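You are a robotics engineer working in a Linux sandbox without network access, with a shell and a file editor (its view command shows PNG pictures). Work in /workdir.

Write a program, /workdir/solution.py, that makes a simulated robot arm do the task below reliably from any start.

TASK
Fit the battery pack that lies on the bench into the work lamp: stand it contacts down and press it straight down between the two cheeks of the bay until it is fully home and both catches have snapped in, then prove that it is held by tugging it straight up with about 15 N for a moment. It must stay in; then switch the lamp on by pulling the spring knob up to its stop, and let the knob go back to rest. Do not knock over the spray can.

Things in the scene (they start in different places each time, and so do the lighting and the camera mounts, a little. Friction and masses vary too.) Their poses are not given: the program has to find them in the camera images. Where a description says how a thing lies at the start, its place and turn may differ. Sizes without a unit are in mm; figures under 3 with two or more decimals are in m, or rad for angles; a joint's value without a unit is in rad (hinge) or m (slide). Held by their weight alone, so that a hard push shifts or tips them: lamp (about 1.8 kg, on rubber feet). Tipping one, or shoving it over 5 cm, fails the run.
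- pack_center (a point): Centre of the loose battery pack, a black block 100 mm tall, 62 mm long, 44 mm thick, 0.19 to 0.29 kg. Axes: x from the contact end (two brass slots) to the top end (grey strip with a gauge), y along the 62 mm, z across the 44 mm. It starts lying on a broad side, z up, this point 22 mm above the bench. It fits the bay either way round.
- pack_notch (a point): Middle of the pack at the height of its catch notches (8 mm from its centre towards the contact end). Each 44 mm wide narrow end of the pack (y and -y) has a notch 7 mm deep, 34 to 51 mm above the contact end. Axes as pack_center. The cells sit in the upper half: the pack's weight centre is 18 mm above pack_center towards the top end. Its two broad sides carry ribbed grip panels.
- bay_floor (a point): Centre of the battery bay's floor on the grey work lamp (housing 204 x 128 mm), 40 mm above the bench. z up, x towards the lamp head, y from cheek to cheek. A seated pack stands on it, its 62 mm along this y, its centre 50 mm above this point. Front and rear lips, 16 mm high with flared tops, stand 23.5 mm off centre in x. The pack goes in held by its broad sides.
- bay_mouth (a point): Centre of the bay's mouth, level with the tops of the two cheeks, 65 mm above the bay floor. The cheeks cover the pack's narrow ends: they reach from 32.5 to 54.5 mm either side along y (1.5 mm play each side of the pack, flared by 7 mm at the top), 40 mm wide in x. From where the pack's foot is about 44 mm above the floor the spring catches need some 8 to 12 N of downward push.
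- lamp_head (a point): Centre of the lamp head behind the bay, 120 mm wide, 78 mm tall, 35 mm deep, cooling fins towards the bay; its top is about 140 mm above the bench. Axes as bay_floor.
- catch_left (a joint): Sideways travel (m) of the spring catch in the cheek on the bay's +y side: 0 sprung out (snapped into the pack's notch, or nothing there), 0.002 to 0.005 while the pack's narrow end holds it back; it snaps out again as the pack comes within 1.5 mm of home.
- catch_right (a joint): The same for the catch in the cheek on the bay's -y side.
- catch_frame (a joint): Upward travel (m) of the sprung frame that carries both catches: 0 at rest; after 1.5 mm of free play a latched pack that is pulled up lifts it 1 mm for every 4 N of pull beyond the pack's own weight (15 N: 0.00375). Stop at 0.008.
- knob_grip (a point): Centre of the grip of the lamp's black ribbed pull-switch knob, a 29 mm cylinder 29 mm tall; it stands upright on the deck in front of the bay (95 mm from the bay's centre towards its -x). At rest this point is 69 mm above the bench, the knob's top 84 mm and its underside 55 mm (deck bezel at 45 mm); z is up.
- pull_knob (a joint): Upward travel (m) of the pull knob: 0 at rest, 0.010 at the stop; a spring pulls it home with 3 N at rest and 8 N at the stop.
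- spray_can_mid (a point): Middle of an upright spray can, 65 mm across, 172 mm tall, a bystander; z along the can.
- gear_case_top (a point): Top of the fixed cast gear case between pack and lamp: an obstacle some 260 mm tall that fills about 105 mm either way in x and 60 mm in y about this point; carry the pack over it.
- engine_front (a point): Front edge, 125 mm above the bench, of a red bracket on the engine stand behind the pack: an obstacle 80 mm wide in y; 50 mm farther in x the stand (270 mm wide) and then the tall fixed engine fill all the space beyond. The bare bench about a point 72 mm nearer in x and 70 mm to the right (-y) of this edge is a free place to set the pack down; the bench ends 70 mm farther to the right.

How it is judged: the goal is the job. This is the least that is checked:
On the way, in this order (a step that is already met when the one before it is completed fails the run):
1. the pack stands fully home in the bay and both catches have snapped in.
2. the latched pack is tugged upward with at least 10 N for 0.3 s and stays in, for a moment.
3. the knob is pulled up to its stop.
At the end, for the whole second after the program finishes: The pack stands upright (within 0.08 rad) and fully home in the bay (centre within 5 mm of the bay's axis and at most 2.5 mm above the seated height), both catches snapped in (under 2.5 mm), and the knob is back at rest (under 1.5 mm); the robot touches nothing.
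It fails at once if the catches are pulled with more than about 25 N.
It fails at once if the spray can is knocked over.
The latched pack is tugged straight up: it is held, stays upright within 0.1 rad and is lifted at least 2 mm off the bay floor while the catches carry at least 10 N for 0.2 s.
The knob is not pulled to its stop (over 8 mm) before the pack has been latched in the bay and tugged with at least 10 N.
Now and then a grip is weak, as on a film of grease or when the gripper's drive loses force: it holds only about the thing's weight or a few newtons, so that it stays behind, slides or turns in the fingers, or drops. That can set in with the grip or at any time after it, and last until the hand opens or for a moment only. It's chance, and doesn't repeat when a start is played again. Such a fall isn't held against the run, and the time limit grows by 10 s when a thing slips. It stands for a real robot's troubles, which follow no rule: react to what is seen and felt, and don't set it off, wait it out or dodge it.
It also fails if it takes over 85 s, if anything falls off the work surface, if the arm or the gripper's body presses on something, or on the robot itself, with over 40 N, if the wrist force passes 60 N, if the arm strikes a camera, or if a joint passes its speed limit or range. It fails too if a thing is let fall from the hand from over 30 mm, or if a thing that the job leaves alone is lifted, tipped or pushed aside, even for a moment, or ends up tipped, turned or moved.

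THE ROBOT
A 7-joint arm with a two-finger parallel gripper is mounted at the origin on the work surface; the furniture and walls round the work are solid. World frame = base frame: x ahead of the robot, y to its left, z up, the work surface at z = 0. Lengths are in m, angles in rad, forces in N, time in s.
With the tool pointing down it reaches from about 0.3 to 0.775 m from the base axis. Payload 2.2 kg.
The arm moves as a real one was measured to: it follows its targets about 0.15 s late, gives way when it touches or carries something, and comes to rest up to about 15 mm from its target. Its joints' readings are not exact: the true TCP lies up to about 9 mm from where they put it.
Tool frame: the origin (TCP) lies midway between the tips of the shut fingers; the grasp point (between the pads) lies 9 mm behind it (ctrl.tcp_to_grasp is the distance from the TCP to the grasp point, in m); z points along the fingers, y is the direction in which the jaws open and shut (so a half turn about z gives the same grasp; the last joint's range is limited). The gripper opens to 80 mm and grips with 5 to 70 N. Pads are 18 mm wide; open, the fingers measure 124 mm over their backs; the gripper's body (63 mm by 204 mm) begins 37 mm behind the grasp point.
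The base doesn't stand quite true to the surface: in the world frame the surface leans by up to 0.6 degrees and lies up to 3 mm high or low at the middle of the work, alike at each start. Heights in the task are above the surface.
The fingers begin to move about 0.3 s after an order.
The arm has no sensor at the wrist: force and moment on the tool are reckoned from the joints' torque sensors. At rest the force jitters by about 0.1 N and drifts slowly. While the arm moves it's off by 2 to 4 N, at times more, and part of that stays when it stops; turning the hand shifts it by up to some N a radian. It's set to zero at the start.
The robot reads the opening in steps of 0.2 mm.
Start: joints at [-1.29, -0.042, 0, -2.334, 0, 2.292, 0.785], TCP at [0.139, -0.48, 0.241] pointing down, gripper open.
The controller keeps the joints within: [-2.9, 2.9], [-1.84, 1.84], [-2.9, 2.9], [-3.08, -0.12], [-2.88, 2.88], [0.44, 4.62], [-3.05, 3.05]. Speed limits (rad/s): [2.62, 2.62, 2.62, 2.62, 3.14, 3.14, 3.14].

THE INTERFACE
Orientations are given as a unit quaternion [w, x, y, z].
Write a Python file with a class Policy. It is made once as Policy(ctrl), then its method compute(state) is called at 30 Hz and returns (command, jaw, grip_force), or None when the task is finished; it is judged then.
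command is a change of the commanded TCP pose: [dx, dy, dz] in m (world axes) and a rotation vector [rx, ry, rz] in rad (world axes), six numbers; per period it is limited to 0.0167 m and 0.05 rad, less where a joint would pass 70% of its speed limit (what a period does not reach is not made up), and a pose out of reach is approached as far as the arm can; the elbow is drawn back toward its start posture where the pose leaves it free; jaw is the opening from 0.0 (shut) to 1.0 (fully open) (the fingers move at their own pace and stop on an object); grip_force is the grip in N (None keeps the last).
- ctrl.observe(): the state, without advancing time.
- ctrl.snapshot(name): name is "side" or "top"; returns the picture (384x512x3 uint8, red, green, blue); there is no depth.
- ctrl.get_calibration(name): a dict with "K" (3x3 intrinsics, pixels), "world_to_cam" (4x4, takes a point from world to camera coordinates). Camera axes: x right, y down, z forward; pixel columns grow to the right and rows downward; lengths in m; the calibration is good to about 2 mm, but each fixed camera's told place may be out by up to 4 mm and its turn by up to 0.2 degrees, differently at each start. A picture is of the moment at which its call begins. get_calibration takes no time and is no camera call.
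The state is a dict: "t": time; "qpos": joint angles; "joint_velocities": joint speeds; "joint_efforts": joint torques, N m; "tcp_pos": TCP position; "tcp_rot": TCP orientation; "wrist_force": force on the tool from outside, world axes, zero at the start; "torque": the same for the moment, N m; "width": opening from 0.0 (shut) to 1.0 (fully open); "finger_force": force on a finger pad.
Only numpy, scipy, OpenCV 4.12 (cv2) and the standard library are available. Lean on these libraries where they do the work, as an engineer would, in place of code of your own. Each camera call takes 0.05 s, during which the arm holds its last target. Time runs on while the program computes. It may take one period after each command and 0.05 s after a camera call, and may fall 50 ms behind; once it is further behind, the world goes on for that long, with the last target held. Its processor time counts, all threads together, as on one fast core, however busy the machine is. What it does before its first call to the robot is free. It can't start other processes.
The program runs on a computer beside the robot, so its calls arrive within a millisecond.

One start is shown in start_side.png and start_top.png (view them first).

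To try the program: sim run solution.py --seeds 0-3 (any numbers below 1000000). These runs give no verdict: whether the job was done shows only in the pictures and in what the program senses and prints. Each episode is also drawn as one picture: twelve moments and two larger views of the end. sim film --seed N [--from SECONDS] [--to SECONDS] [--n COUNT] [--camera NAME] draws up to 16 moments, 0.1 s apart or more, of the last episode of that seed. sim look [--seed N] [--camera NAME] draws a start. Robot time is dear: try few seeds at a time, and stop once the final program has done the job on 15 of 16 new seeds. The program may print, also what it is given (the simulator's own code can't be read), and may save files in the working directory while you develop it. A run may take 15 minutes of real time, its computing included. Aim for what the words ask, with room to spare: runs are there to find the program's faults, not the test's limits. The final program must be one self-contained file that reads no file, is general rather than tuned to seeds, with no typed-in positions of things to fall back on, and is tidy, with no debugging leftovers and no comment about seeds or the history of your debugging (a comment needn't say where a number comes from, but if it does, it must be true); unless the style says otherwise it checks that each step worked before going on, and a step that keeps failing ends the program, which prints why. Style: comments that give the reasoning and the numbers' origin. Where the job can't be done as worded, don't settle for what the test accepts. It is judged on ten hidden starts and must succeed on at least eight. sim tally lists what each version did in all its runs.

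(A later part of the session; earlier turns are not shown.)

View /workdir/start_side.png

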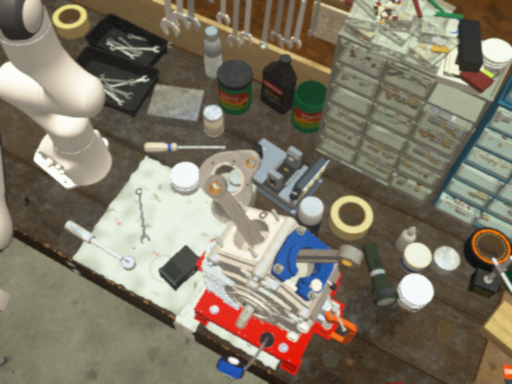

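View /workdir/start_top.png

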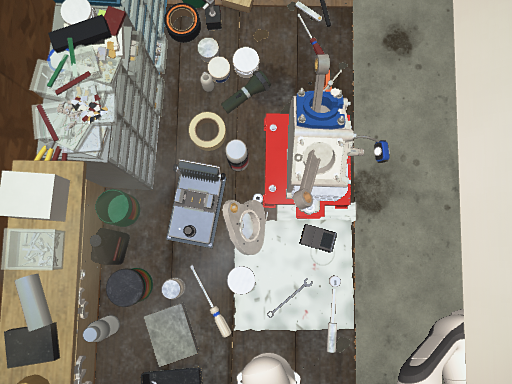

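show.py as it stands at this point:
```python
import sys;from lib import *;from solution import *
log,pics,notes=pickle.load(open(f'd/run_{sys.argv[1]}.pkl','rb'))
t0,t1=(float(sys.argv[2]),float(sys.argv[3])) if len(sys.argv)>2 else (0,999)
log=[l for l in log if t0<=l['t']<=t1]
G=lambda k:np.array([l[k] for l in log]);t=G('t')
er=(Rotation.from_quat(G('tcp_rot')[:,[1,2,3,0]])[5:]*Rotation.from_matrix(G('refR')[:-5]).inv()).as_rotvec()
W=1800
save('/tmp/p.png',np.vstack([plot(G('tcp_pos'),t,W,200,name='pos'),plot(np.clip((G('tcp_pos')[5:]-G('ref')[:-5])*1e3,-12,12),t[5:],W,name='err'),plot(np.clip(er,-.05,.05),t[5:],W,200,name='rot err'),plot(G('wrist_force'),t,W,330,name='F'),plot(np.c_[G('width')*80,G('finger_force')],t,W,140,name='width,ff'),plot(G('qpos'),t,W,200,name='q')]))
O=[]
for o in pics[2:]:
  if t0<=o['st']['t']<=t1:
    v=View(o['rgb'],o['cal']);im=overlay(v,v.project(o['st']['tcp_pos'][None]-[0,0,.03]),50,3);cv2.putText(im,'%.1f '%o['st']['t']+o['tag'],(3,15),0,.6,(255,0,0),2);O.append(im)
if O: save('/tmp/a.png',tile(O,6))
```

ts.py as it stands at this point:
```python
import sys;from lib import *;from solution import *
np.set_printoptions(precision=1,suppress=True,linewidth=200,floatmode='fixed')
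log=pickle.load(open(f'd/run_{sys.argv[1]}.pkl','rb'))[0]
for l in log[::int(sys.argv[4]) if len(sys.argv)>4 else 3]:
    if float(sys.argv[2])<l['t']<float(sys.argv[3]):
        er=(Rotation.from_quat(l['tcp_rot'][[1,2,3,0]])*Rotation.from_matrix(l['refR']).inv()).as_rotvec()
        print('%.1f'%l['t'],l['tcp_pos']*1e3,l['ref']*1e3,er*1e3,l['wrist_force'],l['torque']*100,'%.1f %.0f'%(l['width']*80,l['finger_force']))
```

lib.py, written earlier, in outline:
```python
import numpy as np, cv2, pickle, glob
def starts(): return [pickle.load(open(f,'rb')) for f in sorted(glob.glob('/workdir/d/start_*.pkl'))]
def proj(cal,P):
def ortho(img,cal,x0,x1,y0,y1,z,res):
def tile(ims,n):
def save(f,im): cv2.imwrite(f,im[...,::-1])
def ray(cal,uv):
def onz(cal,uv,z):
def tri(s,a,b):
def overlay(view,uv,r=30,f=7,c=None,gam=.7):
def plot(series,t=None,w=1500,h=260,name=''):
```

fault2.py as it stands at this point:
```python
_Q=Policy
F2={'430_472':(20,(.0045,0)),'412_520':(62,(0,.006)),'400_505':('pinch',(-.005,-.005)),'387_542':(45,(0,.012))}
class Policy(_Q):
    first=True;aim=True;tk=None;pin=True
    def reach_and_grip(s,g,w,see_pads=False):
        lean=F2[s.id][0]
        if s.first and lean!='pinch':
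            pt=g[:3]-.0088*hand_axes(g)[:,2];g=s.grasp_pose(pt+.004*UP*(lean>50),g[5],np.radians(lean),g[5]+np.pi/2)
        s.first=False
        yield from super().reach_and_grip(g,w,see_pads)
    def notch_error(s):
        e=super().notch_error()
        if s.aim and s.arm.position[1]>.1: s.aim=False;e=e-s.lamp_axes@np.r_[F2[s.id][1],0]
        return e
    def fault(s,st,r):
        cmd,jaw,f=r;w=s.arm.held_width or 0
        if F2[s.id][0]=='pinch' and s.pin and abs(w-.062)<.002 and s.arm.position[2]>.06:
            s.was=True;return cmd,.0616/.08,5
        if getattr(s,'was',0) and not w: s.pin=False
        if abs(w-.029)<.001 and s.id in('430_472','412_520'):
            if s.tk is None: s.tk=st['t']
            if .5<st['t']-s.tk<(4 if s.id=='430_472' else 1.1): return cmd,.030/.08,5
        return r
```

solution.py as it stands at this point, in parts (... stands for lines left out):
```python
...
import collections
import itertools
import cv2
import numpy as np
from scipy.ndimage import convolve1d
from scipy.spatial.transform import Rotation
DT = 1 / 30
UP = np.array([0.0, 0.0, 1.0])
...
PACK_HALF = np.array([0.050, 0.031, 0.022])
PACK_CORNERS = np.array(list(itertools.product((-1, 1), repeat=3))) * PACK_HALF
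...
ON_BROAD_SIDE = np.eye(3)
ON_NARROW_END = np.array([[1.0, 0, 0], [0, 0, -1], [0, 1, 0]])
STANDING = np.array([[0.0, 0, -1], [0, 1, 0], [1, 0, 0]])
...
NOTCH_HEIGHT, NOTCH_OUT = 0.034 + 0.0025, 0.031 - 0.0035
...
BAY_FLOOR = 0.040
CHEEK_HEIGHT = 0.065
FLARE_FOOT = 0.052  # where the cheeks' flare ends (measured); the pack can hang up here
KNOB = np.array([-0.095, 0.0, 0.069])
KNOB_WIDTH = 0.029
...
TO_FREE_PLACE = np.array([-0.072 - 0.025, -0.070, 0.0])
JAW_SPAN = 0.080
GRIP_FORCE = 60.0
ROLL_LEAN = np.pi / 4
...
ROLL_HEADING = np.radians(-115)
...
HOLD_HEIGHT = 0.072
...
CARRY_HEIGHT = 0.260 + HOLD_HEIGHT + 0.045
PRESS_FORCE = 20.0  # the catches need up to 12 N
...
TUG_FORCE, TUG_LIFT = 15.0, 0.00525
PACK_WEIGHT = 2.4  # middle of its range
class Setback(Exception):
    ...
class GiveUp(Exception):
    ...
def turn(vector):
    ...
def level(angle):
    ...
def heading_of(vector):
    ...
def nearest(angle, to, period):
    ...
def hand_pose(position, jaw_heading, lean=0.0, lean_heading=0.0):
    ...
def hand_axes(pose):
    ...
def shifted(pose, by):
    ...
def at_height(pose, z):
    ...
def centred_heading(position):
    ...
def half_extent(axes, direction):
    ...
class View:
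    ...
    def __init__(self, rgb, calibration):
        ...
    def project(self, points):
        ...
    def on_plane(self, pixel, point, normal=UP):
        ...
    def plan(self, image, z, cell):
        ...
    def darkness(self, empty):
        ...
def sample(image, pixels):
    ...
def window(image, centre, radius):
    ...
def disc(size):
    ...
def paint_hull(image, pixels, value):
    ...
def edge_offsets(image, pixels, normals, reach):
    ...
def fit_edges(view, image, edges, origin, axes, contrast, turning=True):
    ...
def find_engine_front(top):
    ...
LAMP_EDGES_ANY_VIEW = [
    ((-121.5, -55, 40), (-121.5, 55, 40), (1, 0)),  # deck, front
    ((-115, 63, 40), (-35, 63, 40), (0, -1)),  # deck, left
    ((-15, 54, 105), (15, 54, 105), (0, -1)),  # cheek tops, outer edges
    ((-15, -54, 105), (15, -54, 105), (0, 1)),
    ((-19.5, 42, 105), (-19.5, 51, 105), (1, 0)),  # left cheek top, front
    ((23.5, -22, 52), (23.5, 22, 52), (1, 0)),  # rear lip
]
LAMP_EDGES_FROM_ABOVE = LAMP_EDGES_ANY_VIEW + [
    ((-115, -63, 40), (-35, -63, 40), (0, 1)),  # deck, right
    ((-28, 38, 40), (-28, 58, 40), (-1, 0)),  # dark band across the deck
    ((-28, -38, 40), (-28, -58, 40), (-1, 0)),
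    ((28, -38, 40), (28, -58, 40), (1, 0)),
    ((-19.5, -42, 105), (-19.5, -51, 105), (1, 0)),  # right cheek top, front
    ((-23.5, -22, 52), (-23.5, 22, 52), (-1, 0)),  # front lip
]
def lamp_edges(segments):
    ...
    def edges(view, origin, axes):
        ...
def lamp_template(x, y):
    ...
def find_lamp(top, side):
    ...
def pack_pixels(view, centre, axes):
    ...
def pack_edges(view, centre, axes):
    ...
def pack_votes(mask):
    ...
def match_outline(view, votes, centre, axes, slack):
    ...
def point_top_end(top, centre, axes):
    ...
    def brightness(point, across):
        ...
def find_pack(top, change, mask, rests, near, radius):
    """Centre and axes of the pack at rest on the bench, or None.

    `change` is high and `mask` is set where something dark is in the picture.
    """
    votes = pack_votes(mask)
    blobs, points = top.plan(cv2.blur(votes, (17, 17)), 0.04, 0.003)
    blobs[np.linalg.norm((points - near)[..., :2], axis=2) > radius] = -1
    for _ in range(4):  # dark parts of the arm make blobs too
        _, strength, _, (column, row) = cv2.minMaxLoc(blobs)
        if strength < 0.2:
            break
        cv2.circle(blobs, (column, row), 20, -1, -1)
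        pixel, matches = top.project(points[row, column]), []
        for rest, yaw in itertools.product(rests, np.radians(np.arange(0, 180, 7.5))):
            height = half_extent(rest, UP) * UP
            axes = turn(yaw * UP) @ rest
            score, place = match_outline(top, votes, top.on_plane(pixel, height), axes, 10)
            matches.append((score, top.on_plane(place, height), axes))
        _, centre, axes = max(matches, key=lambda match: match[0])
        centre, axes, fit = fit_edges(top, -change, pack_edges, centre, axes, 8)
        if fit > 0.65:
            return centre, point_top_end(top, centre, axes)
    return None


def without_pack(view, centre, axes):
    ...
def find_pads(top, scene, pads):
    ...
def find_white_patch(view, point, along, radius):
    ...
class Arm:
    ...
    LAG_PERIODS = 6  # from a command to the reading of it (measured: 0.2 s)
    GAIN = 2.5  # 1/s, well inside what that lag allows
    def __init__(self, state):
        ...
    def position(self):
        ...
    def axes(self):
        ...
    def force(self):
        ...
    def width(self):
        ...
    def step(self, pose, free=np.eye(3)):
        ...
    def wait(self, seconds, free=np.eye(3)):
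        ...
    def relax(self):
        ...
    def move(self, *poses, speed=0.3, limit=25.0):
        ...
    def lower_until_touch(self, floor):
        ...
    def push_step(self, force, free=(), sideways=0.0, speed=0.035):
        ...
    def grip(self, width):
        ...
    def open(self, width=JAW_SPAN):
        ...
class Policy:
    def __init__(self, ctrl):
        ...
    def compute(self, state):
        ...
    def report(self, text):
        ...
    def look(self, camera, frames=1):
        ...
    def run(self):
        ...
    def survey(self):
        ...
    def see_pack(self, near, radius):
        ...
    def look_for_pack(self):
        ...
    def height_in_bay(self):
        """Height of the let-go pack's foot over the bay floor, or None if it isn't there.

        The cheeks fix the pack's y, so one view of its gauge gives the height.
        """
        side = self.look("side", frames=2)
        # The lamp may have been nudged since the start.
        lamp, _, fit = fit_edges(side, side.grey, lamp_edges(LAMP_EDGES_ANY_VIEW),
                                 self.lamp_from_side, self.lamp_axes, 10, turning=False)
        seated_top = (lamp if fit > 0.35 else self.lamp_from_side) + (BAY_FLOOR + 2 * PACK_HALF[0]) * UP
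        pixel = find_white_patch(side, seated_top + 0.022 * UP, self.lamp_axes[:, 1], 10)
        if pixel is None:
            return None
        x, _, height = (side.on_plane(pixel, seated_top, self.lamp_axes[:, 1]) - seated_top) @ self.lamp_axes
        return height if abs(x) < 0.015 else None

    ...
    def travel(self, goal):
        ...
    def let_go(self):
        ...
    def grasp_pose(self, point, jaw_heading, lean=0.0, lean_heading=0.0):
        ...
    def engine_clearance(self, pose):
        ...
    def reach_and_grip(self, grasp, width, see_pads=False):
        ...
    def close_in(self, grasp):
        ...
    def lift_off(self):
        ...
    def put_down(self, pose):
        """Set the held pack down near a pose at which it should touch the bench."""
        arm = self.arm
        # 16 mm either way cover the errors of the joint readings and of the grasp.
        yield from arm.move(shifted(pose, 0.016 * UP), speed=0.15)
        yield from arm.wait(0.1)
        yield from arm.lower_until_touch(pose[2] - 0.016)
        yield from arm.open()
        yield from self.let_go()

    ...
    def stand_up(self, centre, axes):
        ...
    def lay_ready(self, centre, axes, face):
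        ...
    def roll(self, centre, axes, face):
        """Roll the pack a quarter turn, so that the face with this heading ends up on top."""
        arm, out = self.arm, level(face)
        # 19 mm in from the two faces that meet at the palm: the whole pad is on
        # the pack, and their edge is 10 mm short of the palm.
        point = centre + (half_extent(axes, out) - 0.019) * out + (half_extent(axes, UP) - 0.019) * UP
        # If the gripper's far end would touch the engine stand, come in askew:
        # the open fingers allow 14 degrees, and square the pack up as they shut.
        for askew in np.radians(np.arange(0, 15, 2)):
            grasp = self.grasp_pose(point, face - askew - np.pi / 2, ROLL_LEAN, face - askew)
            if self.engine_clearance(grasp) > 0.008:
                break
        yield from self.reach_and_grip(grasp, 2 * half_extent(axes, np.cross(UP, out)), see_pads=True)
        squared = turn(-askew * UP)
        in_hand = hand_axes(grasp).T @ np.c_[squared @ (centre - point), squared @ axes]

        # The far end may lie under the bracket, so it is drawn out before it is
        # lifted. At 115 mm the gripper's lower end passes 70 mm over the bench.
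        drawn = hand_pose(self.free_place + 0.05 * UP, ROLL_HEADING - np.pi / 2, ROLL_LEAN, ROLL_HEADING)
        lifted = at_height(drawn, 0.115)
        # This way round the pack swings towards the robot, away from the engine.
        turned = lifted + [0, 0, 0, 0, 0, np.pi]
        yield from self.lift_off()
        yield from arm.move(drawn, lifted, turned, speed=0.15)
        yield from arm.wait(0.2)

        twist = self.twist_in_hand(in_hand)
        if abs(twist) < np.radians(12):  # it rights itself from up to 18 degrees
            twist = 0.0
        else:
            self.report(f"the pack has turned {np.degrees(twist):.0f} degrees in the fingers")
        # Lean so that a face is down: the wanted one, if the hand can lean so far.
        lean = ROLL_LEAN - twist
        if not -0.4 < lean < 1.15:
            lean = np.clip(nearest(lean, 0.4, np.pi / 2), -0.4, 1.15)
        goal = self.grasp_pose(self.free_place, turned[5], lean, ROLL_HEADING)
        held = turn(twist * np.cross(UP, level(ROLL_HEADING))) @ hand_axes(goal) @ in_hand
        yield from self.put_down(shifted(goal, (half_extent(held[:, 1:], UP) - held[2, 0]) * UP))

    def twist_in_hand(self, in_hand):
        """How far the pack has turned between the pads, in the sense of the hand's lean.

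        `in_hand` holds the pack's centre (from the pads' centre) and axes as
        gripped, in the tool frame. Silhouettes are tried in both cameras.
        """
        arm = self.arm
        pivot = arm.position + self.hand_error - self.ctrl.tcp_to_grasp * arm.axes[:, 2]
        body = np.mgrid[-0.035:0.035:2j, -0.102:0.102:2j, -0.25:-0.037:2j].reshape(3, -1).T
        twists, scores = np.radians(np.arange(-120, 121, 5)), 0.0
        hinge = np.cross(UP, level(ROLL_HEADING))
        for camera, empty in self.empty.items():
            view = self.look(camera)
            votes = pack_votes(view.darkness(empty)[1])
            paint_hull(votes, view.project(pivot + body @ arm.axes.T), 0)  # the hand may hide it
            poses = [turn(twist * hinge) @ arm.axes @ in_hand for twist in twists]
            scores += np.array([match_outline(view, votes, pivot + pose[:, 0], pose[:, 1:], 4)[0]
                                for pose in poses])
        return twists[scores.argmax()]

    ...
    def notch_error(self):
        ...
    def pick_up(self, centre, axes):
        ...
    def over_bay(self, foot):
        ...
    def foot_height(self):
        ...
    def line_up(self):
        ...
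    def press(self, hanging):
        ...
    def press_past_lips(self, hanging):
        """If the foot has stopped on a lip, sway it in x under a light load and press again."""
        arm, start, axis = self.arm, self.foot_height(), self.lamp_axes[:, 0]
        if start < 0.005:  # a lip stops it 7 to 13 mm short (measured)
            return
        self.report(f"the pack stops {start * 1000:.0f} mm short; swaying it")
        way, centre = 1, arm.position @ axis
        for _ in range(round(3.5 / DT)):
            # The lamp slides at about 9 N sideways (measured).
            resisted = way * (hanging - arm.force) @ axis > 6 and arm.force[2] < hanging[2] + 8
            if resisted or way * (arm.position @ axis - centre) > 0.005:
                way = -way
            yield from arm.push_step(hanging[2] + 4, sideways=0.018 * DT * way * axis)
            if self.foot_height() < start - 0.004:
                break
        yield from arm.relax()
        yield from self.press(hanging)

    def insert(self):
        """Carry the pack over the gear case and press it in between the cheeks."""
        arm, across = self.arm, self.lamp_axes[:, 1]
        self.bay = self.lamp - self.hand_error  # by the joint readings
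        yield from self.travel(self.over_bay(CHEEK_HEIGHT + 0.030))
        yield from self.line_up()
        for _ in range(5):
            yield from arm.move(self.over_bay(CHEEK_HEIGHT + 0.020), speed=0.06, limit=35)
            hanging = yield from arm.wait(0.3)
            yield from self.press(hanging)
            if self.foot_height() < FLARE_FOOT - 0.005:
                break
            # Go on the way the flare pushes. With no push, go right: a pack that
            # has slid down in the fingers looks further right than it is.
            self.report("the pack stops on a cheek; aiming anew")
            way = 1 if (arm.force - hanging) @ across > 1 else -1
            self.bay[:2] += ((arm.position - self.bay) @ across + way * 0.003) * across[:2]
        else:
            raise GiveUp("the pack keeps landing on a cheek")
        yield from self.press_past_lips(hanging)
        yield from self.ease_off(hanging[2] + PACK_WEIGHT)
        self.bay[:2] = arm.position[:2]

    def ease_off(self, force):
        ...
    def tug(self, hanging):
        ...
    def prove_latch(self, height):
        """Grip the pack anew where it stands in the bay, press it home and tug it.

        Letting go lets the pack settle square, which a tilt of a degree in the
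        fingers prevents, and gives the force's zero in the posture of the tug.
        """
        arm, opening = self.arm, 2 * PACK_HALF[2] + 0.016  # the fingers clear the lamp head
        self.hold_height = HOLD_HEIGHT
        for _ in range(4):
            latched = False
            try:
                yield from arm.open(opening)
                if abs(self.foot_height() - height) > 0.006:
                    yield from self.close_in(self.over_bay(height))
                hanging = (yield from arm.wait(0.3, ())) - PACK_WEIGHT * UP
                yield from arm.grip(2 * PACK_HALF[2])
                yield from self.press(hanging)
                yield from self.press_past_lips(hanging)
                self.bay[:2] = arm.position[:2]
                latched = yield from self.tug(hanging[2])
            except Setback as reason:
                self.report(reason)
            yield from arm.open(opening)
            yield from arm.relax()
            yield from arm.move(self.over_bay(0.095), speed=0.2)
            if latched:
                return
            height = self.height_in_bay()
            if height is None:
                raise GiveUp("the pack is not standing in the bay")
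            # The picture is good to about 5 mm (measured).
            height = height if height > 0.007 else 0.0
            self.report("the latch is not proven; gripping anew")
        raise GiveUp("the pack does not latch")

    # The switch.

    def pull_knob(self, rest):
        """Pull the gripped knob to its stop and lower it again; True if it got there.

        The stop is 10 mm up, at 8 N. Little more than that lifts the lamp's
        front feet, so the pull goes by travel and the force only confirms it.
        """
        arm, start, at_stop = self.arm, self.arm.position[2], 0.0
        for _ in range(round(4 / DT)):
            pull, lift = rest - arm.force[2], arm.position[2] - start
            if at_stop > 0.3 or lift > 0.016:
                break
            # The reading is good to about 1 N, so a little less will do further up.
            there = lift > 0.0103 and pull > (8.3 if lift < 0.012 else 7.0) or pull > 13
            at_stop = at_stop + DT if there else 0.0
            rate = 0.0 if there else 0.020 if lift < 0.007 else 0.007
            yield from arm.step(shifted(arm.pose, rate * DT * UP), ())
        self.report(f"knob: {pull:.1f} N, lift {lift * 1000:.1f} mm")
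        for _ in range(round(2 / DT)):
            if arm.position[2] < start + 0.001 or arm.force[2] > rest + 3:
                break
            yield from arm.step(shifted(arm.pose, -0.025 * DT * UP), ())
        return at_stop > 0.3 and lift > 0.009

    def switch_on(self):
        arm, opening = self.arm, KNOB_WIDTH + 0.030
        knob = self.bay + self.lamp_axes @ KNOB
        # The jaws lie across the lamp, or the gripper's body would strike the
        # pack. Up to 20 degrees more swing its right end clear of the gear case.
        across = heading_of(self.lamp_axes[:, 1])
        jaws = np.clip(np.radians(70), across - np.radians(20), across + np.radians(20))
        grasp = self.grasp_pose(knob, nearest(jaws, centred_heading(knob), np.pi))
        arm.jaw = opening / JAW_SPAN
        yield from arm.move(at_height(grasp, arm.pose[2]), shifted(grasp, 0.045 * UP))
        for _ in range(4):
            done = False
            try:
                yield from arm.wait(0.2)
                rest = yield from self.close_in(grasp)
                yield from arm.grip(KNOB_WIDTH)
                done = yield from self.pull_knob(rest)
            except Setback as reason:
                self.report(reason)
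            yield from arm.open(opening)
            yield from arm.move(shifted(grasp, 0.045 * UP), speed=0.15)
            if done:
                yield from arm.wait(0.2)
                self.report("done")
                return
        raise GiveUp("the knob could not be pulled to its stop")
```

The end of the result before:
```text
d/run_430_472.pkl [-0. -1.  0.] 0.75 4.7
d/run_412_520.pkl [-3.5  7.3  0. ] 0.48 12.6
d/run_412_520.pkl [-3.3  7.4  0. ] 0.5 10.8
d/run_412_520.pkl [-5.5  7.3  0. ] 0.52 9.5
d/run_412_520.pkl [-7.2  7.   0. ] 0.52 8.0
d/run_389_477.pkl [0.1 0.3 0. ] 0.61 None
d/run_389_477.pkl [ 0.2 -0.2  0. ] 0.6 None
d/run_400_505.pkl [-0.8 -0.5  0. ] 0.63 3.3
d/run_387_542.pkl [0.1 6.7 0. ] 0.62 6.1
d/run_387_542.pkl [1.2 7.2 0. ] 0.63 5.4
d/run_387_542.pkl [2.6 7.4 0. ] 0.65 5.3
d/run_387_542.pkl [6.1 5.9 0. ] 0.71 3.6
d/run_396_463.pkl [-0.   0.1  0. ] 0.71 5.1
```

```bash
cd /workdir; cat > e5.py <<'E'
exec(open('ed.py').read())
rep("way * 0.003) * across[:2]\n","way * 0.003) * across[:2]\n            yield from arm.relax()\n")
rep("        return height if abs(x) < 0.015 else None","        # On a seated pack this reads 3 mm (measured).\n        return height - 0.003 if abs(x) < 0.015 else None")
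rep("            height = height if height > 0.007 else 0.0\n","            height = height if height > 0.005 else 0.0\n")
rep("            # The picture is good to about 5 mm (measured).","            # The picture is good to about 3 mm (measured).")
open('solution.py','w').write(s)
E
python3 e5.py; sed -i "s/'430_472':(20,(.0045,0))/'430_472':(45,(.007,0.002))/; s/'412_520':(62,(0,.006))/'412_520':(28,(0,.007))/; s/.0616/.06185/; s/(-.005,-.005)/(-.006,-.003)/; s/(45,(0,.012))/(45,(-.003,.013))/; s/in('430_472','412_520')/in('412_520',)/" fault2.py; cat solution.py dbg_tail.py fault2.py > flt.py; time sim run flt.py --seeds 0,1,2,5 | grep -v notch
```

```text
seed 0: ran (53.41 s, 0.19 s of it while the program computed)
  peaks (forces smoothed over 0.04 s; joint_speed as a share of its limit): {'wrist_N': 21.66, 'joint_speed': 0.71}
  printed:
    id 430_472 pack [ 430. -145.   22.] -116 lamp [472.4 279.1   0. ] -18
      twist 5 hand_error [-0.2  5.2 -0. ]
      touch at 0.4
      12.4 see (array([ 376. , -168.1,   50. ]), [[0.0, -0.91, -0.43], [0.0, 0.43, -0.91], [1.0, 0.0, 0.0]])
      25.2 pressed foot 51.3 vs aim [2.5 0.9]
     25.2 s  the pack stops on a cheek; aiming anew
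      29.7 pressed foot 8.0 vs aim [-4.3  2.5]
     29.7 s  the pack stops 8 mm short; swaying it
      34.3 pressed foot -0.1 vs aim [-3.8  2. ]
      37.6 pressed foot 1.0 vs aim [0.5 2. ]
     40.3 s  tug: 17.0 N, lift 5.3 mm
     49.3 s  knob: 8.8 N, lift 10.6 mm
     52.0 s  done
seed 1: ran (48.35 s, 0.2 s of it while the program computed)
  peaks (forces smoothed over 0.04 s; joint_speed as a share of its limit): {'wrist_N': 28.75, 'joint_speed': 0.71}
  printed:
    id 412_520 pack [ 413. -130.   22.] -120 lamp [520.3 235.8   0. ] -1
      twist -100 hand_error [-11.3  13.2  -0. ]
      9.4 s  the pack has turned -100 degrees in the fingers
     10.3 s  the hand ran into something
      touch at 43.5
      11.7 see (array([ 359.1, -171.1,   50. ]), [[0.0, -0.93, -0.36], [0.0, 0.36, -0.93], [1.0, 0.0, 0.0]])
      24.9 pressed foot 51.7 vs aim [ 3.2 -3.2]
     24.9 s  the pack stops on a cheek; aiming anew
      29.6 pressed foot 0.4 vs aim [-0.4  1.7]
      33.0 pressed foot -0.1 vs aim [ 0.6 -0. ]
     35.6 s  tug: 14.9 N, lift 5.3 mm
     44.6 s  knob: 8.1 N, lift 15.8 mm
     46.9 s  done
seed 2: ran (46.67 s, 0.22 s of it while the program computed)
  peaks (forces smoothed over 0.04 s; joint_speed as a share of its limit): {'wrist_N': 35.53, 'joint_speed': 0.7}
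  printed:
    id 400_505 pack [ 400. -151.   22.] -136 lamp [505.4 215.    0. ] -18
      twist 0 hand_error [-2.5  2.7 -0. ]
      touch at 39.0
      11.8 see (array([ 377.6, -164.4,   50. ]), [[0.0, -0.88, -0.48], [0.0, 0.48, -0.88], [1.0, 0.0, 0.0]])
      26.1 pressed foot 7.1 vs aim [1.8 3.4]
     26.1 s  the pack stops 7 mm short; swaying it
      27.6 pressed foot 0.2 vs aim [5.2 5.1]
      30.9 pressed foot 0.2 vs aim [0.2 1.6]
     33.5 s  tug: 16.6 N, lift 5.2 mm
     42.5 s  knob: 9.2 N, lift 10.6 mm
     45.2 s  done
seed 5: ran (55.5 s, 0.18 s of it while the program computed)
  peaks (forces smoothed over 0.04 s; joint_speed as a share of its limit): {'wrist_N': 21.01, 'joint_speed': 0.71}
  printed:
    id 387_542 pack [ 388. -178.   22.] -152 lamp [542.7 228.6   0. ] -14
      twist 0 hand_error [-5.3  4.9 -0. ]
      touch at -4.2
      12.8 see (array([ 368.8, -169.1,   50. ]), [[0.0, -0.91, -0.41], [0.0, 0.41, -0.91], [1.0, 0.0, 0.0]])
      25.5 pressed foot 62.0 vs aim [2.8 1.6]
     25.5 s  the pack stops on a cheek; aiming anew
      28.4 pressed foot 61.8 vs aim [-0.1 -0.6]
     28.4 s  the pack stops on a cheek; aiming anew
      31.4 pressed foot 52.2 vs aim [ 1.  -4.7]
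     31.4 s  the pack stops on a cheek; aiming anew
      36.4 pressed foot 0.4 vs aim [1.  1.4]
      39.7 pressed foot 0.7 vs aim [-0.7  1.1]
     42.3 s  tug: 13.6 N, lift 5.7 mm
     51.3 s  knob: 12.0 N, lift 10.5 mm
     54.0 s  done
seed 0 drawn, picture: /workdir/pics/film_40_0.png
seed 1 drawn, picture: /workdir/pics/film_40_1.png
seed 2 drawn, picture: /workdir/pics/film_40_2.png
seed 5 drawn, picture: /workdir/pics/film_40_5.png
4 run

real	1m44.698s
user	0m0.049s
sys	0m0.002s
```

```bash
cd /workdir; python3 show.py 412_520 0 13; cp /tmp/a.png /tmp/b.png; python3 show.py 400_505 0 13;python3 -c "
import cv2,numpy as np;cv2.imwrite('/tmp/a.png',np.vstack([cv2.imread('/tmp/b.png'),cv2.imread('/tmp/a.png')])[:,:1220])"; python3 ts.py 400_505 8.6 11 2 | cut -c1-150; python3 ts.py 412_520 41.3 45 4 | cut -c1-150;  python3 ts.py 430_472 29.5 34.5 5 | cut -c1-150
```

View /tmp/a.png

```text
8.7 [ 371.5 -177.2  114.5] [ 371.0 -177.0  115.0] [  88.0  175.2 -183.9] [-0.9 -1.3 -1.7] [-148.2   67.5  -10.7] 61.9 2
8.7 [ 371.6 -177.1  114.6] [ 371.0 -177.0  115.0] [  88.5  175.4 -184.4] [-1.7 -0.8 -2.9] [-136.8   70.0  -15.8] 61.9 2
8.8 [ 371.7 -177.1  114.7] [ 371.0 -177.0  115.0] [  88.9  175.5 -184.9] [-0.7 -1.0 -3.5] [-133.1   70.6   -8.6] 61.9 2
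8.8 [ 371.7 -177.0  114.8] [ 371.0 -177.0  115.0] [  89.4  175.6 -185.3] [-0.8 -0.2 -1.4] [-149.0   64.6   -7.0] 61.9 2
8.9 [ 371.8 -177.0  114.8] [ 371.0 -177.0  115.0] [  89.2  174.5 -184.4] [ 0.2 -0.3 -2.6] [-137.9   67.0   -0.2] 61.9 2
9.0 [ 371.8 -177.0  114.9] [ 371.0 -177.0  115.0] [  86.0  166.8 -176.3] [-0.2  0.8 -2.5] [-138.8   66.7    0.3] 61.9 2
9.1 [ 371.9 -177.0  115.0] [ 371.0 -177.0  115.0] [  77.0  146.3 -154.4] [-1.4  0.4 -1.7] [-130.1   57.8  -12.9] 61.9 1
9.1 [ 372.0 -177.0  115.1] [ 371.0 -177.0  115.0] [  61.6  112.3 -117.6] [-1.9  1.4  0.9] [-105.8   43.8   -5.9] 61.9 0
9.2 [ 372.3 -177.2  115.3] [ 371.0 -177.0  115.0] [ 43.0  71.7 -74.1] [-2.4 -0.8  0.1] [-96.6  44.1 -20.4] 61.9 0
9.2 [ 372.5 -177.4  115.5] [ 371.0 -177.0  115.0] [ 26.4  35.7 -35.3] [-2.1 -0.5 -0.7] [-90.5  49.1 -16.2] 61.9 0
9.3 [ 372.6 -177.4  115.5] [ 371.0 -177.0  115.0] [15.0 11.1 -8.5] [-2.5 -0.6  1.1] [-72.0  37.7 -23.1] 61.9 1
9.4 [ 373.0 -177.7  115.8] [ 371.0 -177.0  115.0] [ 7.9 -3.5  6.7] [-2.8  0.2  2.8] [-62.5  27.3 -23.4] 61.9 1
9.4 [ 373.3 -178.0  116.0] [ 371.0 -177.0  115.0] [  4.0 -11.5  14.7] [-2.5 -0.5  3.1] [-57.6  24.1 -26.7] 61.9 1
9.6 [ 373.3 -178.0  116.0] [ 371.0 -177.0  115.0] [  1.3 -17.1  20.6] [-2.8 -0.5  3.8] [-46.5  20.6 -31.6] 61.9 2
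9.7 [ 373.3 -178.0  116.0] [ 371.1 -176.9  114.5] [  1.2 -17.4  20.9] [-2.7 -0.4  4.0] [-44.2  20.0 -29.6] 61.9 2
9.8 [ 373.4 -178.0  116.0] [ 371.3 -176.4  112.6] [  1.3 -17.4  20.6] [-2.8 -0.4  4.0] [-49.0  20.6 -30.3] 61.9 1
9.8 [ 373.5 -178.1  116.1] [ 371.7 -175.5  108.6] [  1.6 -17.7  19.9] [-3.0 -0.4  3.6] [-53.0  21.6 -30.7] 61.9 1
9.9 [ 373.6 -178.0  116.1] [ 372.3 -174.2  102.9] [  2.2 -18.0  18.6] [-2.8 -0.7  3.2] [-55.3  24.4 -31.6] 61.9 1
9.9 [ 373.5 -177.5  115.9] [ 372.9 -172.9   97.2] [  4.2 -17.8  15.9] [-3.0 -1.0  4.9] [-33.3  19.8 -29.0] 61.9 2
10.0 [ 373.2 -176.3  115.3] [ 373.4 -171.9   93.2] [  8.6 -17.0  11.3] [-3.7 -2.2 10.9] [ 40.0   9.0 -27.1] 61.9 5
10.1 [ 373.8 -175.2  114.7] [ 373.6 -171.5   91.3] [ 13.4 -17.3   5.3] [-3.8 -2.9 16.4] [120.9  -3.5 -17.8] 61.9 8
10.2 [ 374.8 -174.6  114.4] [ 373.6 -171.4   90.8] [ 16.9 -18.4  -1.1] [-3.6 -4.3 20.8] [185.3 -21.1 -24.2] 61.9 10
10.2 [ 375.8 -174.3  114.3] [ 373.6 -171.4   90.8] [ 18.8 -19.6  -6.6] [-3.3 -4.6 24.1] [224.3 -34.6 -24.5] 61.9 11
10.3 [ 376.5 -174.2  114.1] [ 373.6 -171.4   90.8] [ 19.2 -20.4 -10.7] [-3.4 -5.1 26.7] [264.8 -48.8 -29.6] 61.9 12
10.3 [ 377.2 -174.2  114.0] [ 373.6 -171.4   88.8] [ 18.7 -21.0 -13.7] [-3.2 -5.4 30.0] [309.3 -61.8 -30.9] 61.9 14
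10.4 [ 377.7 -174.3  113.8] [ 377.7 -174.3  113.8] [ 18.1 -21.4 -16.0] [-3.1 -6.1 33.5] [351.0 -80.7 -34.7] 61.9 15
10.5 [ 378.0 -174.3  113.8] [ 377.7 -174.3  113.8] [ 17.1 -21.7 -16.8] [-3.2 -6.4 35.1] [378.1 -87.9 -40.0] 61.9 16
10.6 [ 378.9 -174.5  114.4] [ 377.7 -174.3  113.8] [ 15.4 -23.2 -15.8] [-3.2 -4.6 18.2] [147.3 -20.6 -34.8] 61.9 9
10.6 [ 379.8 -174.4  115.1] [ 377.7 -174.3  113.8] [ 10.7 -24.3 -10.8] [-2.6 -4.0 14.1] [ 96.6  -8.4 -34.8] 61.9 7
10.7 [ 380.4 -173.7  115.3] [ 377.7 -174.3  113.8] [  5.1 -24.1  -4.2] [-1.9 -3.0 14.6] [ 95.6  -7.9 -26.3] 61.9 7
10.8 [ 380.8 -173.0  115.3] [ 377.7 -174.3  113.8] [  0.6 -22.5   1.4] [-1.4 -3.4 14.6] [ 98.5  -7.5 -26.2] 61.9 7
10.8 [ 381.0 -172.5  115.4] [ 377.7 -174.3  113.8] [ -2.4 -19.4   4.9] [-1.8 -3.5 15.1] [108.5  -3.7 -24.2] 65.3 7
10.9 [ 380.8 -172.2  115.6] [ 377.7 -174.3  113.8] [ -3.7 -15.4   7.2] [-2.6 -3.3 14.7] [116.1  12.0 -17.7] 71.1 7
10.9 [ 380.3 -172.0  115.5] [ 377.7 -174.3  113.8] [ -4.2 -10.6   8.0] [-2.6 -3.4 14.8] [126.3  25.4  -3.8] 77.0 7
41.3 [437.1 236.1  60.3] [438.2 236.9  60.2] [-4.1  5.4 -1.5] [-5.6  5.1  1.2] [19.9 19.3 -7.3] 58.9 0
41.5 [438.8 237.1  59.7] [438.2 236.9  60.2] [-2.3  1.7 -1.4] [-6.6  4.8  1.9] [22.2 24.9  0.8] 58.9 0
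41.6 [439.5 237.5  60.1] [438.2 236.9  60.2] [-1.6 -0.1 -1.2] [-6.5  5.1  1.6] [19.8 22.2 -3.6] 58.9 0
41.7 [439.5 237.5  60.1] [438.2 236.9  60.2] [-1.6 -0.6 -1.0] [-6.7  5.0  1.7] [20.9 24.0 -2.1] 58.9 0
41.9 [439.6 237.5  60.1] [438.2 236.9  60.2] [-1.7 -0.8 -1.0] [-6.7  4.9  1.6] [19.4 26.1 -1.3] 58.9 0
42.0 [439.6 237.4  60.1] [438.2 236.9  60.2] [-1.8 -1.0 -1.1] [-6.6  5.1  1.7] [21.8 24.3 -1.9] 49.9 0
42.1 [439.7 237.3  60.1] [438.2 236.9  60.2] [-1.9 -1.0 -1.3] [-11.5  -2.9   6.0] [-180.5  127.6   15.7] 36.9 5
42.3 [439.2 233.9  59.4] [438.2 236.9  60.2] [-5.1  0.7 -5.7] [-10.6  -1.6   5.6] [-136.8   96.7    4.5] 27.6 60
42.4 [439.2 233.9  59.4] [438.2 236.9  60.9] [-5.2  0.6 -5.7] [-11.5   0.4   5.7] [-83.8 122.5  -1.0] 27.6 60
42.5 [439.2 233.9  59.4] [438.2 236.9  63.5] [-5.2  0.6 -5.7] [-11.5   0.4   5.6] [-84.7 121.1  -1.0] 27.6 60
42.7 [439.3 233.9  59.4] [438.2 236.9  66.2] [-5.2  0.6 -5.7] [-11.4   0.5   4.5] [-84.8 118.5  -2.2] 27.6 60
42.8 [439.3 233.9  59.5] [438.2 236.9  68.9] [-5.1  0.4 -5.7] [-11.3   0.4   1.9] [-82.5 110.5  -1.0] 27.6 60
42.9 [439.3 233.9  59.6] [438.2 236.9  71.5] [-5.1  0.3 -5.7] [-11.1   0.5  -0.6] [-78.3 102.4  -0.6] 27.6 60
43.1 [439.7 234.0  60.1] [438.2 236.9  74.2] [-4.5 -0.8 -5.8] [-11.3   1.1  -2.2] [-52.2 100.2  12.7] 28.6 5
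43.2 [440.2 234.5  61.3] [438.2 236.9  76.9] [-3.5 -2.8 -5.5] [-11.8   2.2  -3.0] [-42.3 112.8   5.0] 28.6 5
43.3 [441.4 235.2  64.0] [438.2 236.9  79.5] [-1.0 -7.7 -5.2] [-10.8   1.5  -3.4] [-52.6  81.6   3.9] 29.8 2
43.5 [442.7 235.9  66.9] [438.2 236.9  81.8] [  1.6 -12.8  -5.3] [-9.2  1.5 -4.2] [-60.3  63.1   1.0] 30.1 2
43.6 [443.5 236.3  69.0] [438.2 236.9  82.7] [  3.0 -15.7  -4.5] [-8.8  1.7 -4.8] [-56.9  65.0   0.2] 30.1 2
43.7 [443.7 236.3  70.5] [438.2 236.9  83.6] [  2.9 -15.8  -1.9] [-7.6  0.2 -5.0] [-73.9  41.8   3.7] 30.1 2
43.9 [443.5 236.1  71.8] [438.2 236.9  84.6] [  2.4 -14.2   0.1] [-6.7  0.9 -4.3] [-57.4  36.6   0.1] 27.6 60
44.0 [443.5 236.1  73.0] [438.2 236.9  85.5] [  3.1 -12.8   0.2] [-6.3  1.3 -4.7] [-33.1  20.2   3.0] 27.6 60
44.1 [443.5 236.1  73.8] [438.2 236.9  86.4] [  3.3 -10.8   0.2] [-6.0  1.2 -4.8] [-34.9  14.1   4.7] 27.6 60
44.3 [443.5 236.1  74.4] [438.2 236.9  87.1] [ 2.3 -7.2  0.1] [-6.0  1.2 -5.6] [-36.2   5.8   0.5] 27.6 60
44.4 [443.5 236.1  74.9] [438.2 236.9  87.1] [ 1.3 -4.0  0.0] [-6.4  1.3 -5.8] [-30.6   5.6   2.2] 27.6 60
44.5 [443.5 236.1  75.1] [438.2 236.9  87.1] [ 0.9 -2.1 -0.1] [-6.2  1.1 -6.1] [-31.6  -3.4   2.6] 27.6 60
44.7 [443.5 236.1  75.2] [438.2 236.9  84.6] [ 0.8 -1.2 -0.1] [-5.9  1.0 -6.5] [-34.5  -8.2   2.4] 27.6 60
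44.8 [443.5 236.1  75.2] [438.2 236.9  81.3] [ 0.8 -1.0 -0.1] [-5.7  1.0 -6.6] [-32.7 -16.0   3.6] 27.6 60
44.9 [443.5 236.1  75.1] [438.2 236.9  78.0] [ 0.8 -0.8 -0.1] [-5.3  1.1 -6.5] [-31.4 -22.9   3.0] 27.6 60
29.5 [480.4 277.0 118.6] [483.6 273.4  98.1] [-0.5  6.3  7.2] [-13.6 -10.4  16.9] [-211.1  300.8   41.7] 43.3 60
29.7 [480.4 277.1 118.5] [484.2 273.3  99.2] [-0.6  5.3  7.6] [-14.6 -10.7  19.1] [-222.9  327.3   39.6] 43.3 60
29.8 [480.4 277.1 118.6] [487.1 272.3 105.0] [-0.7  4.6  7.6] [-14.8  -9.8  16.3] [-200.3  334.8   39.6] 43.3 60
30.0 [480.6 277.0 118.9] [489.9 271.4 110.8] [0.0 4.6 6.1] [-15.4  -8.5  11.5] [-165.0  354.6   46.9] 43.3 60
30.2 [480.8 276.8 119.1] [492.8 270.5 115.1] [1.2 4.7 3.5] [-16.2  -7.7   7.4] [-136.7  379.0   48.6] 43.3 60
30.3 [481.0 276.6 119.3] [494.5 269.9 117.6] [2.4 5.0 0.8] [-16.7  -7.0   4.1] [-114.6  387.5   48.7] 43.3 60
30.5 [482.6 275.1 119.8] [491.6 270.9 117.4] [ 2.1  3.3 -2.4] [-11.7  -6.0  -2.0] [-68.1 260.3  55.2] 43.3 60
30.7 [482.8 275.0 119.8] [488.8 271.8 115.9] [ 2.3  2.6 -2.7] [-10.6  -7.4  -2.9] [-104.3  229.5   55.4] 43.3 60
30.8 [482.7 275.2 119.7] [485.9 272.7 114.7] [ 2.0  2.1 -2.1] [-9.7 -8.6 -1.0] [-137.2  208.1   49.5] 43.3 60
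31.0 [482.5 275.6 119.6] [483.1 273.6 115.2] [ 2.1  0.5 -1.1] [ -9.3 -10.4   2.1] [-183.3  203.6   50.4] 43.3 60
31.2 [482.3 276.1 119.4] [480.2 274.6 116.2] [ 2.4 -1.3  0.2] [ -8.0 -11.2   2.6] [-208.9  166.0   51.4] 43.3 60
31.3 [482.1 276.5 119.3] [477.4 275.5 117.0] [ 2.7 -3.2  1.3] [ -6.2 -12.2   1.6] [-235.7  117.4   54.1] 43.3 60
31.5 [481.7 276.9 119.3] [474.5 276.4 117.2] [ 3.7 -6.0  2.4] [ -4.4 -12.5   0.3] [-244.1   66.8   56.7] 43.3 60
31.7 [481.0 277.1 119.2] [471.7 277.3 117.0] [ 4.0 -8.3  2.5] [ -3.1 -13.2  -0.2] [-256.0   32.9   59.0] 43.5 60
31.8 [477.9 278.4 117.5] [468.8 278.3 116.3] [ 2.0 -5.8  2.8] [ -1.9 -14.2  -0.2] [-288.2   -5.8   61.9] 43.5 60
32.0 [477.7 278.4 117.5] [470.5 277.7 115.7] [ 1.5 -7.8  2.0] [ -1.0 -13.6  -0.7] [-262.7  -22.9   62.7] 43.5 60
32.2 [477.8 278.2 117.4] [473.4 276.8 115.1] [ 1.5 -7.9  1.6] [ -2.4 -12.4  -0.7] [-232.4   15.4   61.2] 43.5 60
32.3 [477.8 278.1 117.4] [476.2 275.9 114.5] [ 1.4 -8.0  1.4] [ -4.0 -11.4  -0.8] [-207.0   57.4   59.2] 43.3 60
32.5 [478.0 277.9 117.5] [479.1 274.9 114.0] [ 1.3 -8.1  1.0] [ -5.9 -10.8  -0.7] [-189.2  108.3   60.2] 43.3 60
32.7 [478.1 277.6 117.4] [481.9 274.0 113.4] [ 1.2 -8.1  0.5] [ -7.5 -10.5  -1.3] [-177.7  147.5   60.9] 43.3 60
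32.8 [478.5 276.7 117.2] [484.8 273.1 112.6] [ 0.4 -8.0 -1.1] [-8.0 -9.2 -1.0] [-145.4  156.1   61.7] 43.3 60
33.0 [480.0 276.1 116.8] [487.6 272.1 111.9] [ 0.1 -8.7 -3.2] [-8.6 -8.9 -0.7] [-137.1  167.0   61.3] 43.3 60
33.2 [480.9 276.0 116.3] [480.9 276.0 116.3] [-0.4 -8.3 -3.9] [-12.4  -8.1   1.3] [-109.0  279.2   73.0] 43.3 60
33.3 [480.7 276.4 116.3] [480.9 276.0 110.4] [-0.9 -7.3 -3.3] [-6.9 -9.8 -1.5] [-157.8  137.4   64.2] 43.3 60
33.5 [480.6 276.3 116.0] [480.9 276.0 104.6] [-1.2 -6.7 -3.3] [-7.0 -9.3  1.5] [-149.8  133.7   64.2] 43.3 60
33.7 [480.1 276.0 112.5] [480.9 276.0  98.8] [-3.9 -2.1 -3.3] [-5.5 -9.2  0.5] [-150.4   95.1   57.9] 43.3 60
33.8 [480.7 276.5 110.8] [480.9 276.0  93.2] [-4.5 -0.7 -3.2] [-8.1 -9.8  8.7] [-190.6  157.7   54.8] 43.3 60
34.0 [480.7 276.5 110.6] [480.9 276.0  89.6] [-4.7 -0.5 -3.2] [-8.5 -9.4 12.6] [-186.8  164.2   56.3] 43.3 60
34.2 [480.6 276.5 110.5] [480.9 276.0  87.6] [-4.7 -0.3 -3.1] [-8.8 -9.4 15.5] [-195.5  171.8   53.9] 43.3 60
34.3 [480.6 276.5 110.5] [480.9 276.0  87.9] [-4.7 -0.2 -3.1] [-8.7 -9.6 16.7] [-202.0  170.2   53.7] 43.3 60
```

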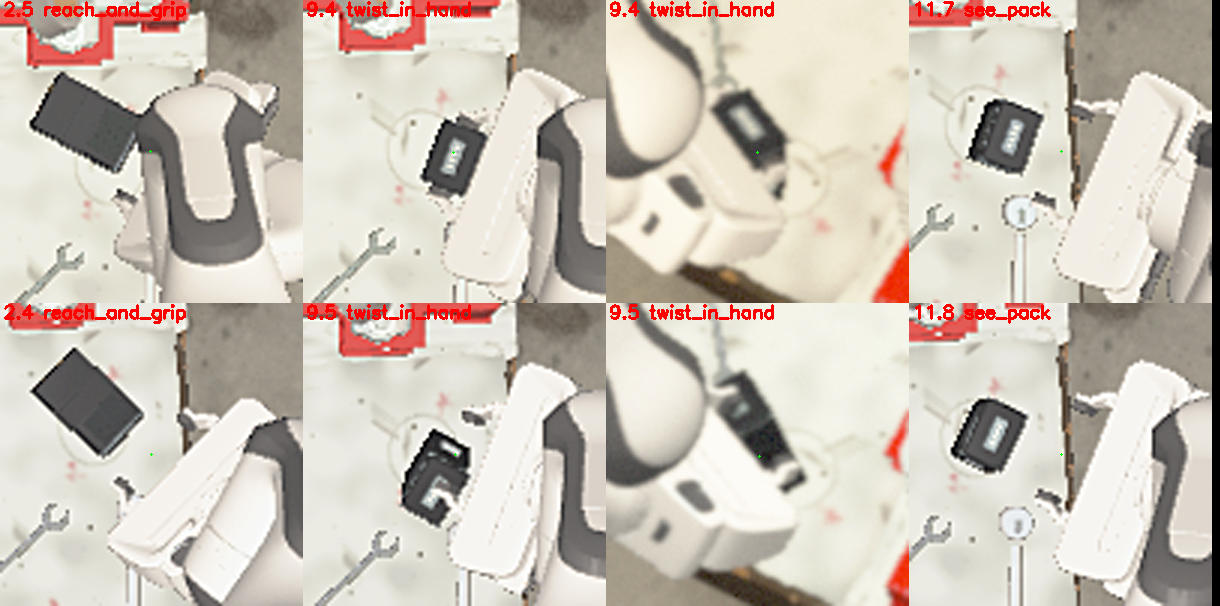

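```bash
cd /workdir; cat > e6.py <<'E'
exec(open('ed.py').read())
rep("        twists, scores = np.radians(np.arange(-120, 121, 5)), 0.0\n","        # Beyond this range the pack's far end would be inside the gripper's body.\n        twists, scores = np.radians(np.arange(-50, 136, 5)), 0.0\n")
rep("0.016 * UP), speed=0.15)","0.016 * UP), speed=0.1, limit=14)")
rep("        way, centre = 1, arm.position @ axis\n","        yield from arm.relax()\n        way, centre = 1, arm.position @ axis\n")
rep("arm.force[2] < hanging[2] + 8","arm.force[2] < hanging[2] + 9")
rep("push_step(hanging[2] + 4,","push_step(hanging[2] + 6,")
between("    def pull_knob","    def switch_on",'''    def pull_knob(self, rest, rise):
        """Pull the gripped knob to its stop and lower it again; True if it got there.

        The stop is 10 mm up, at 8 N, and little more lifts the lamp's front feet.
        So the pull ends once the travel is made and the force has grown by
        `rise` since the first millimetre, which sliding fingers cannot feign.
        """
        arm, start, at_stop, first = self.arm, self.arm.position[2], 0.0, 0.0
        for _ in range(round(5 / DT)):
            pull, lift = rest - arm.force[2], arm.position[2] - start
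            if lift < 0.001:
                first = pull
            if at_stop > 0.3 or lift > 0.0135:
                break
            there = (lift > 0.0103 and pull > max(first + rise, 7.0)) or pull > 13
            at_stop = at_stop + DT if there else 0.0
            rate = 0.0 if there else 0.020 if lift < 0.007 else 0.007
            yield from arm.step(shifted(arm.pose, rate * DT * UP), ())
        self.report(f"knob: {pull:.1f} N, lift {lift * 1000:.1f} mm")
        for _ in range(round(2 / DT)):
            if arm.position[2] < start + 0.001 or arm.force[2] > rest + 3:
                break
            yield from arm.step(shifted(arm.pose, -0.025 * DT * UP), ())
        return at_stop > 0.3 and lift > 0.009

''')
rep('''        for _ in range(4):
            done = False''','''        # From 1 mm to the stop the spring grows by 4.5 N. The reading ripples by
        # about 0.7 N (measured), so a repeat asks for a little less.
        for rise in (4.7, 4.2, 3.8, 3.8):
            done = False''')
rep("                done = yield from self.pull_knob(rest)","                yield from arm.relax()\n                done = yield from self.pull_knob(rest, rise)")
rep("                rest = yield from self.close_in(grasp)","                rest = yield from self.close_in(grasp)")
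open('solution.py','w').write(s)
E
python3 e6.py; cat > t9.py <<'E'
from lib import *;from solution import *
class C: tcp_to_grasp=.0088
for f in glob.glob('d/run_*'):
    log,pics,notes=pickle.load(open(f,'rb'));V=lambda o:View(o['rgb'],o['cal'])
    P=Policy.__new__(Policy);P.ctrl=C();C.get_calibration=lambda s,n:pics[0]['cal'];P.look=lambda c,frames=1:V(pics[c=='side']);P.survey()
    T={p['cam']:p for p in pics if p['tag']=='twist_in_hand'};P.arm=Arm(T['top']['st']);P.look=lambda c:V(T[c]);P.hand_error=notes[-1][2]
    print(f,np.degrees(P.twist_in_hand(notes[-1][1])))
E
python3 t9.py
```

```text
d/run_430_472.pkl 5.0
d/run_412_520.pkl -50.0
d/run_389_477.pkl 0.0
d/run_400_505.pkl 0.0
d/run_387_542.pkl 0.0
d/run_396_463.pkl 5.0
```

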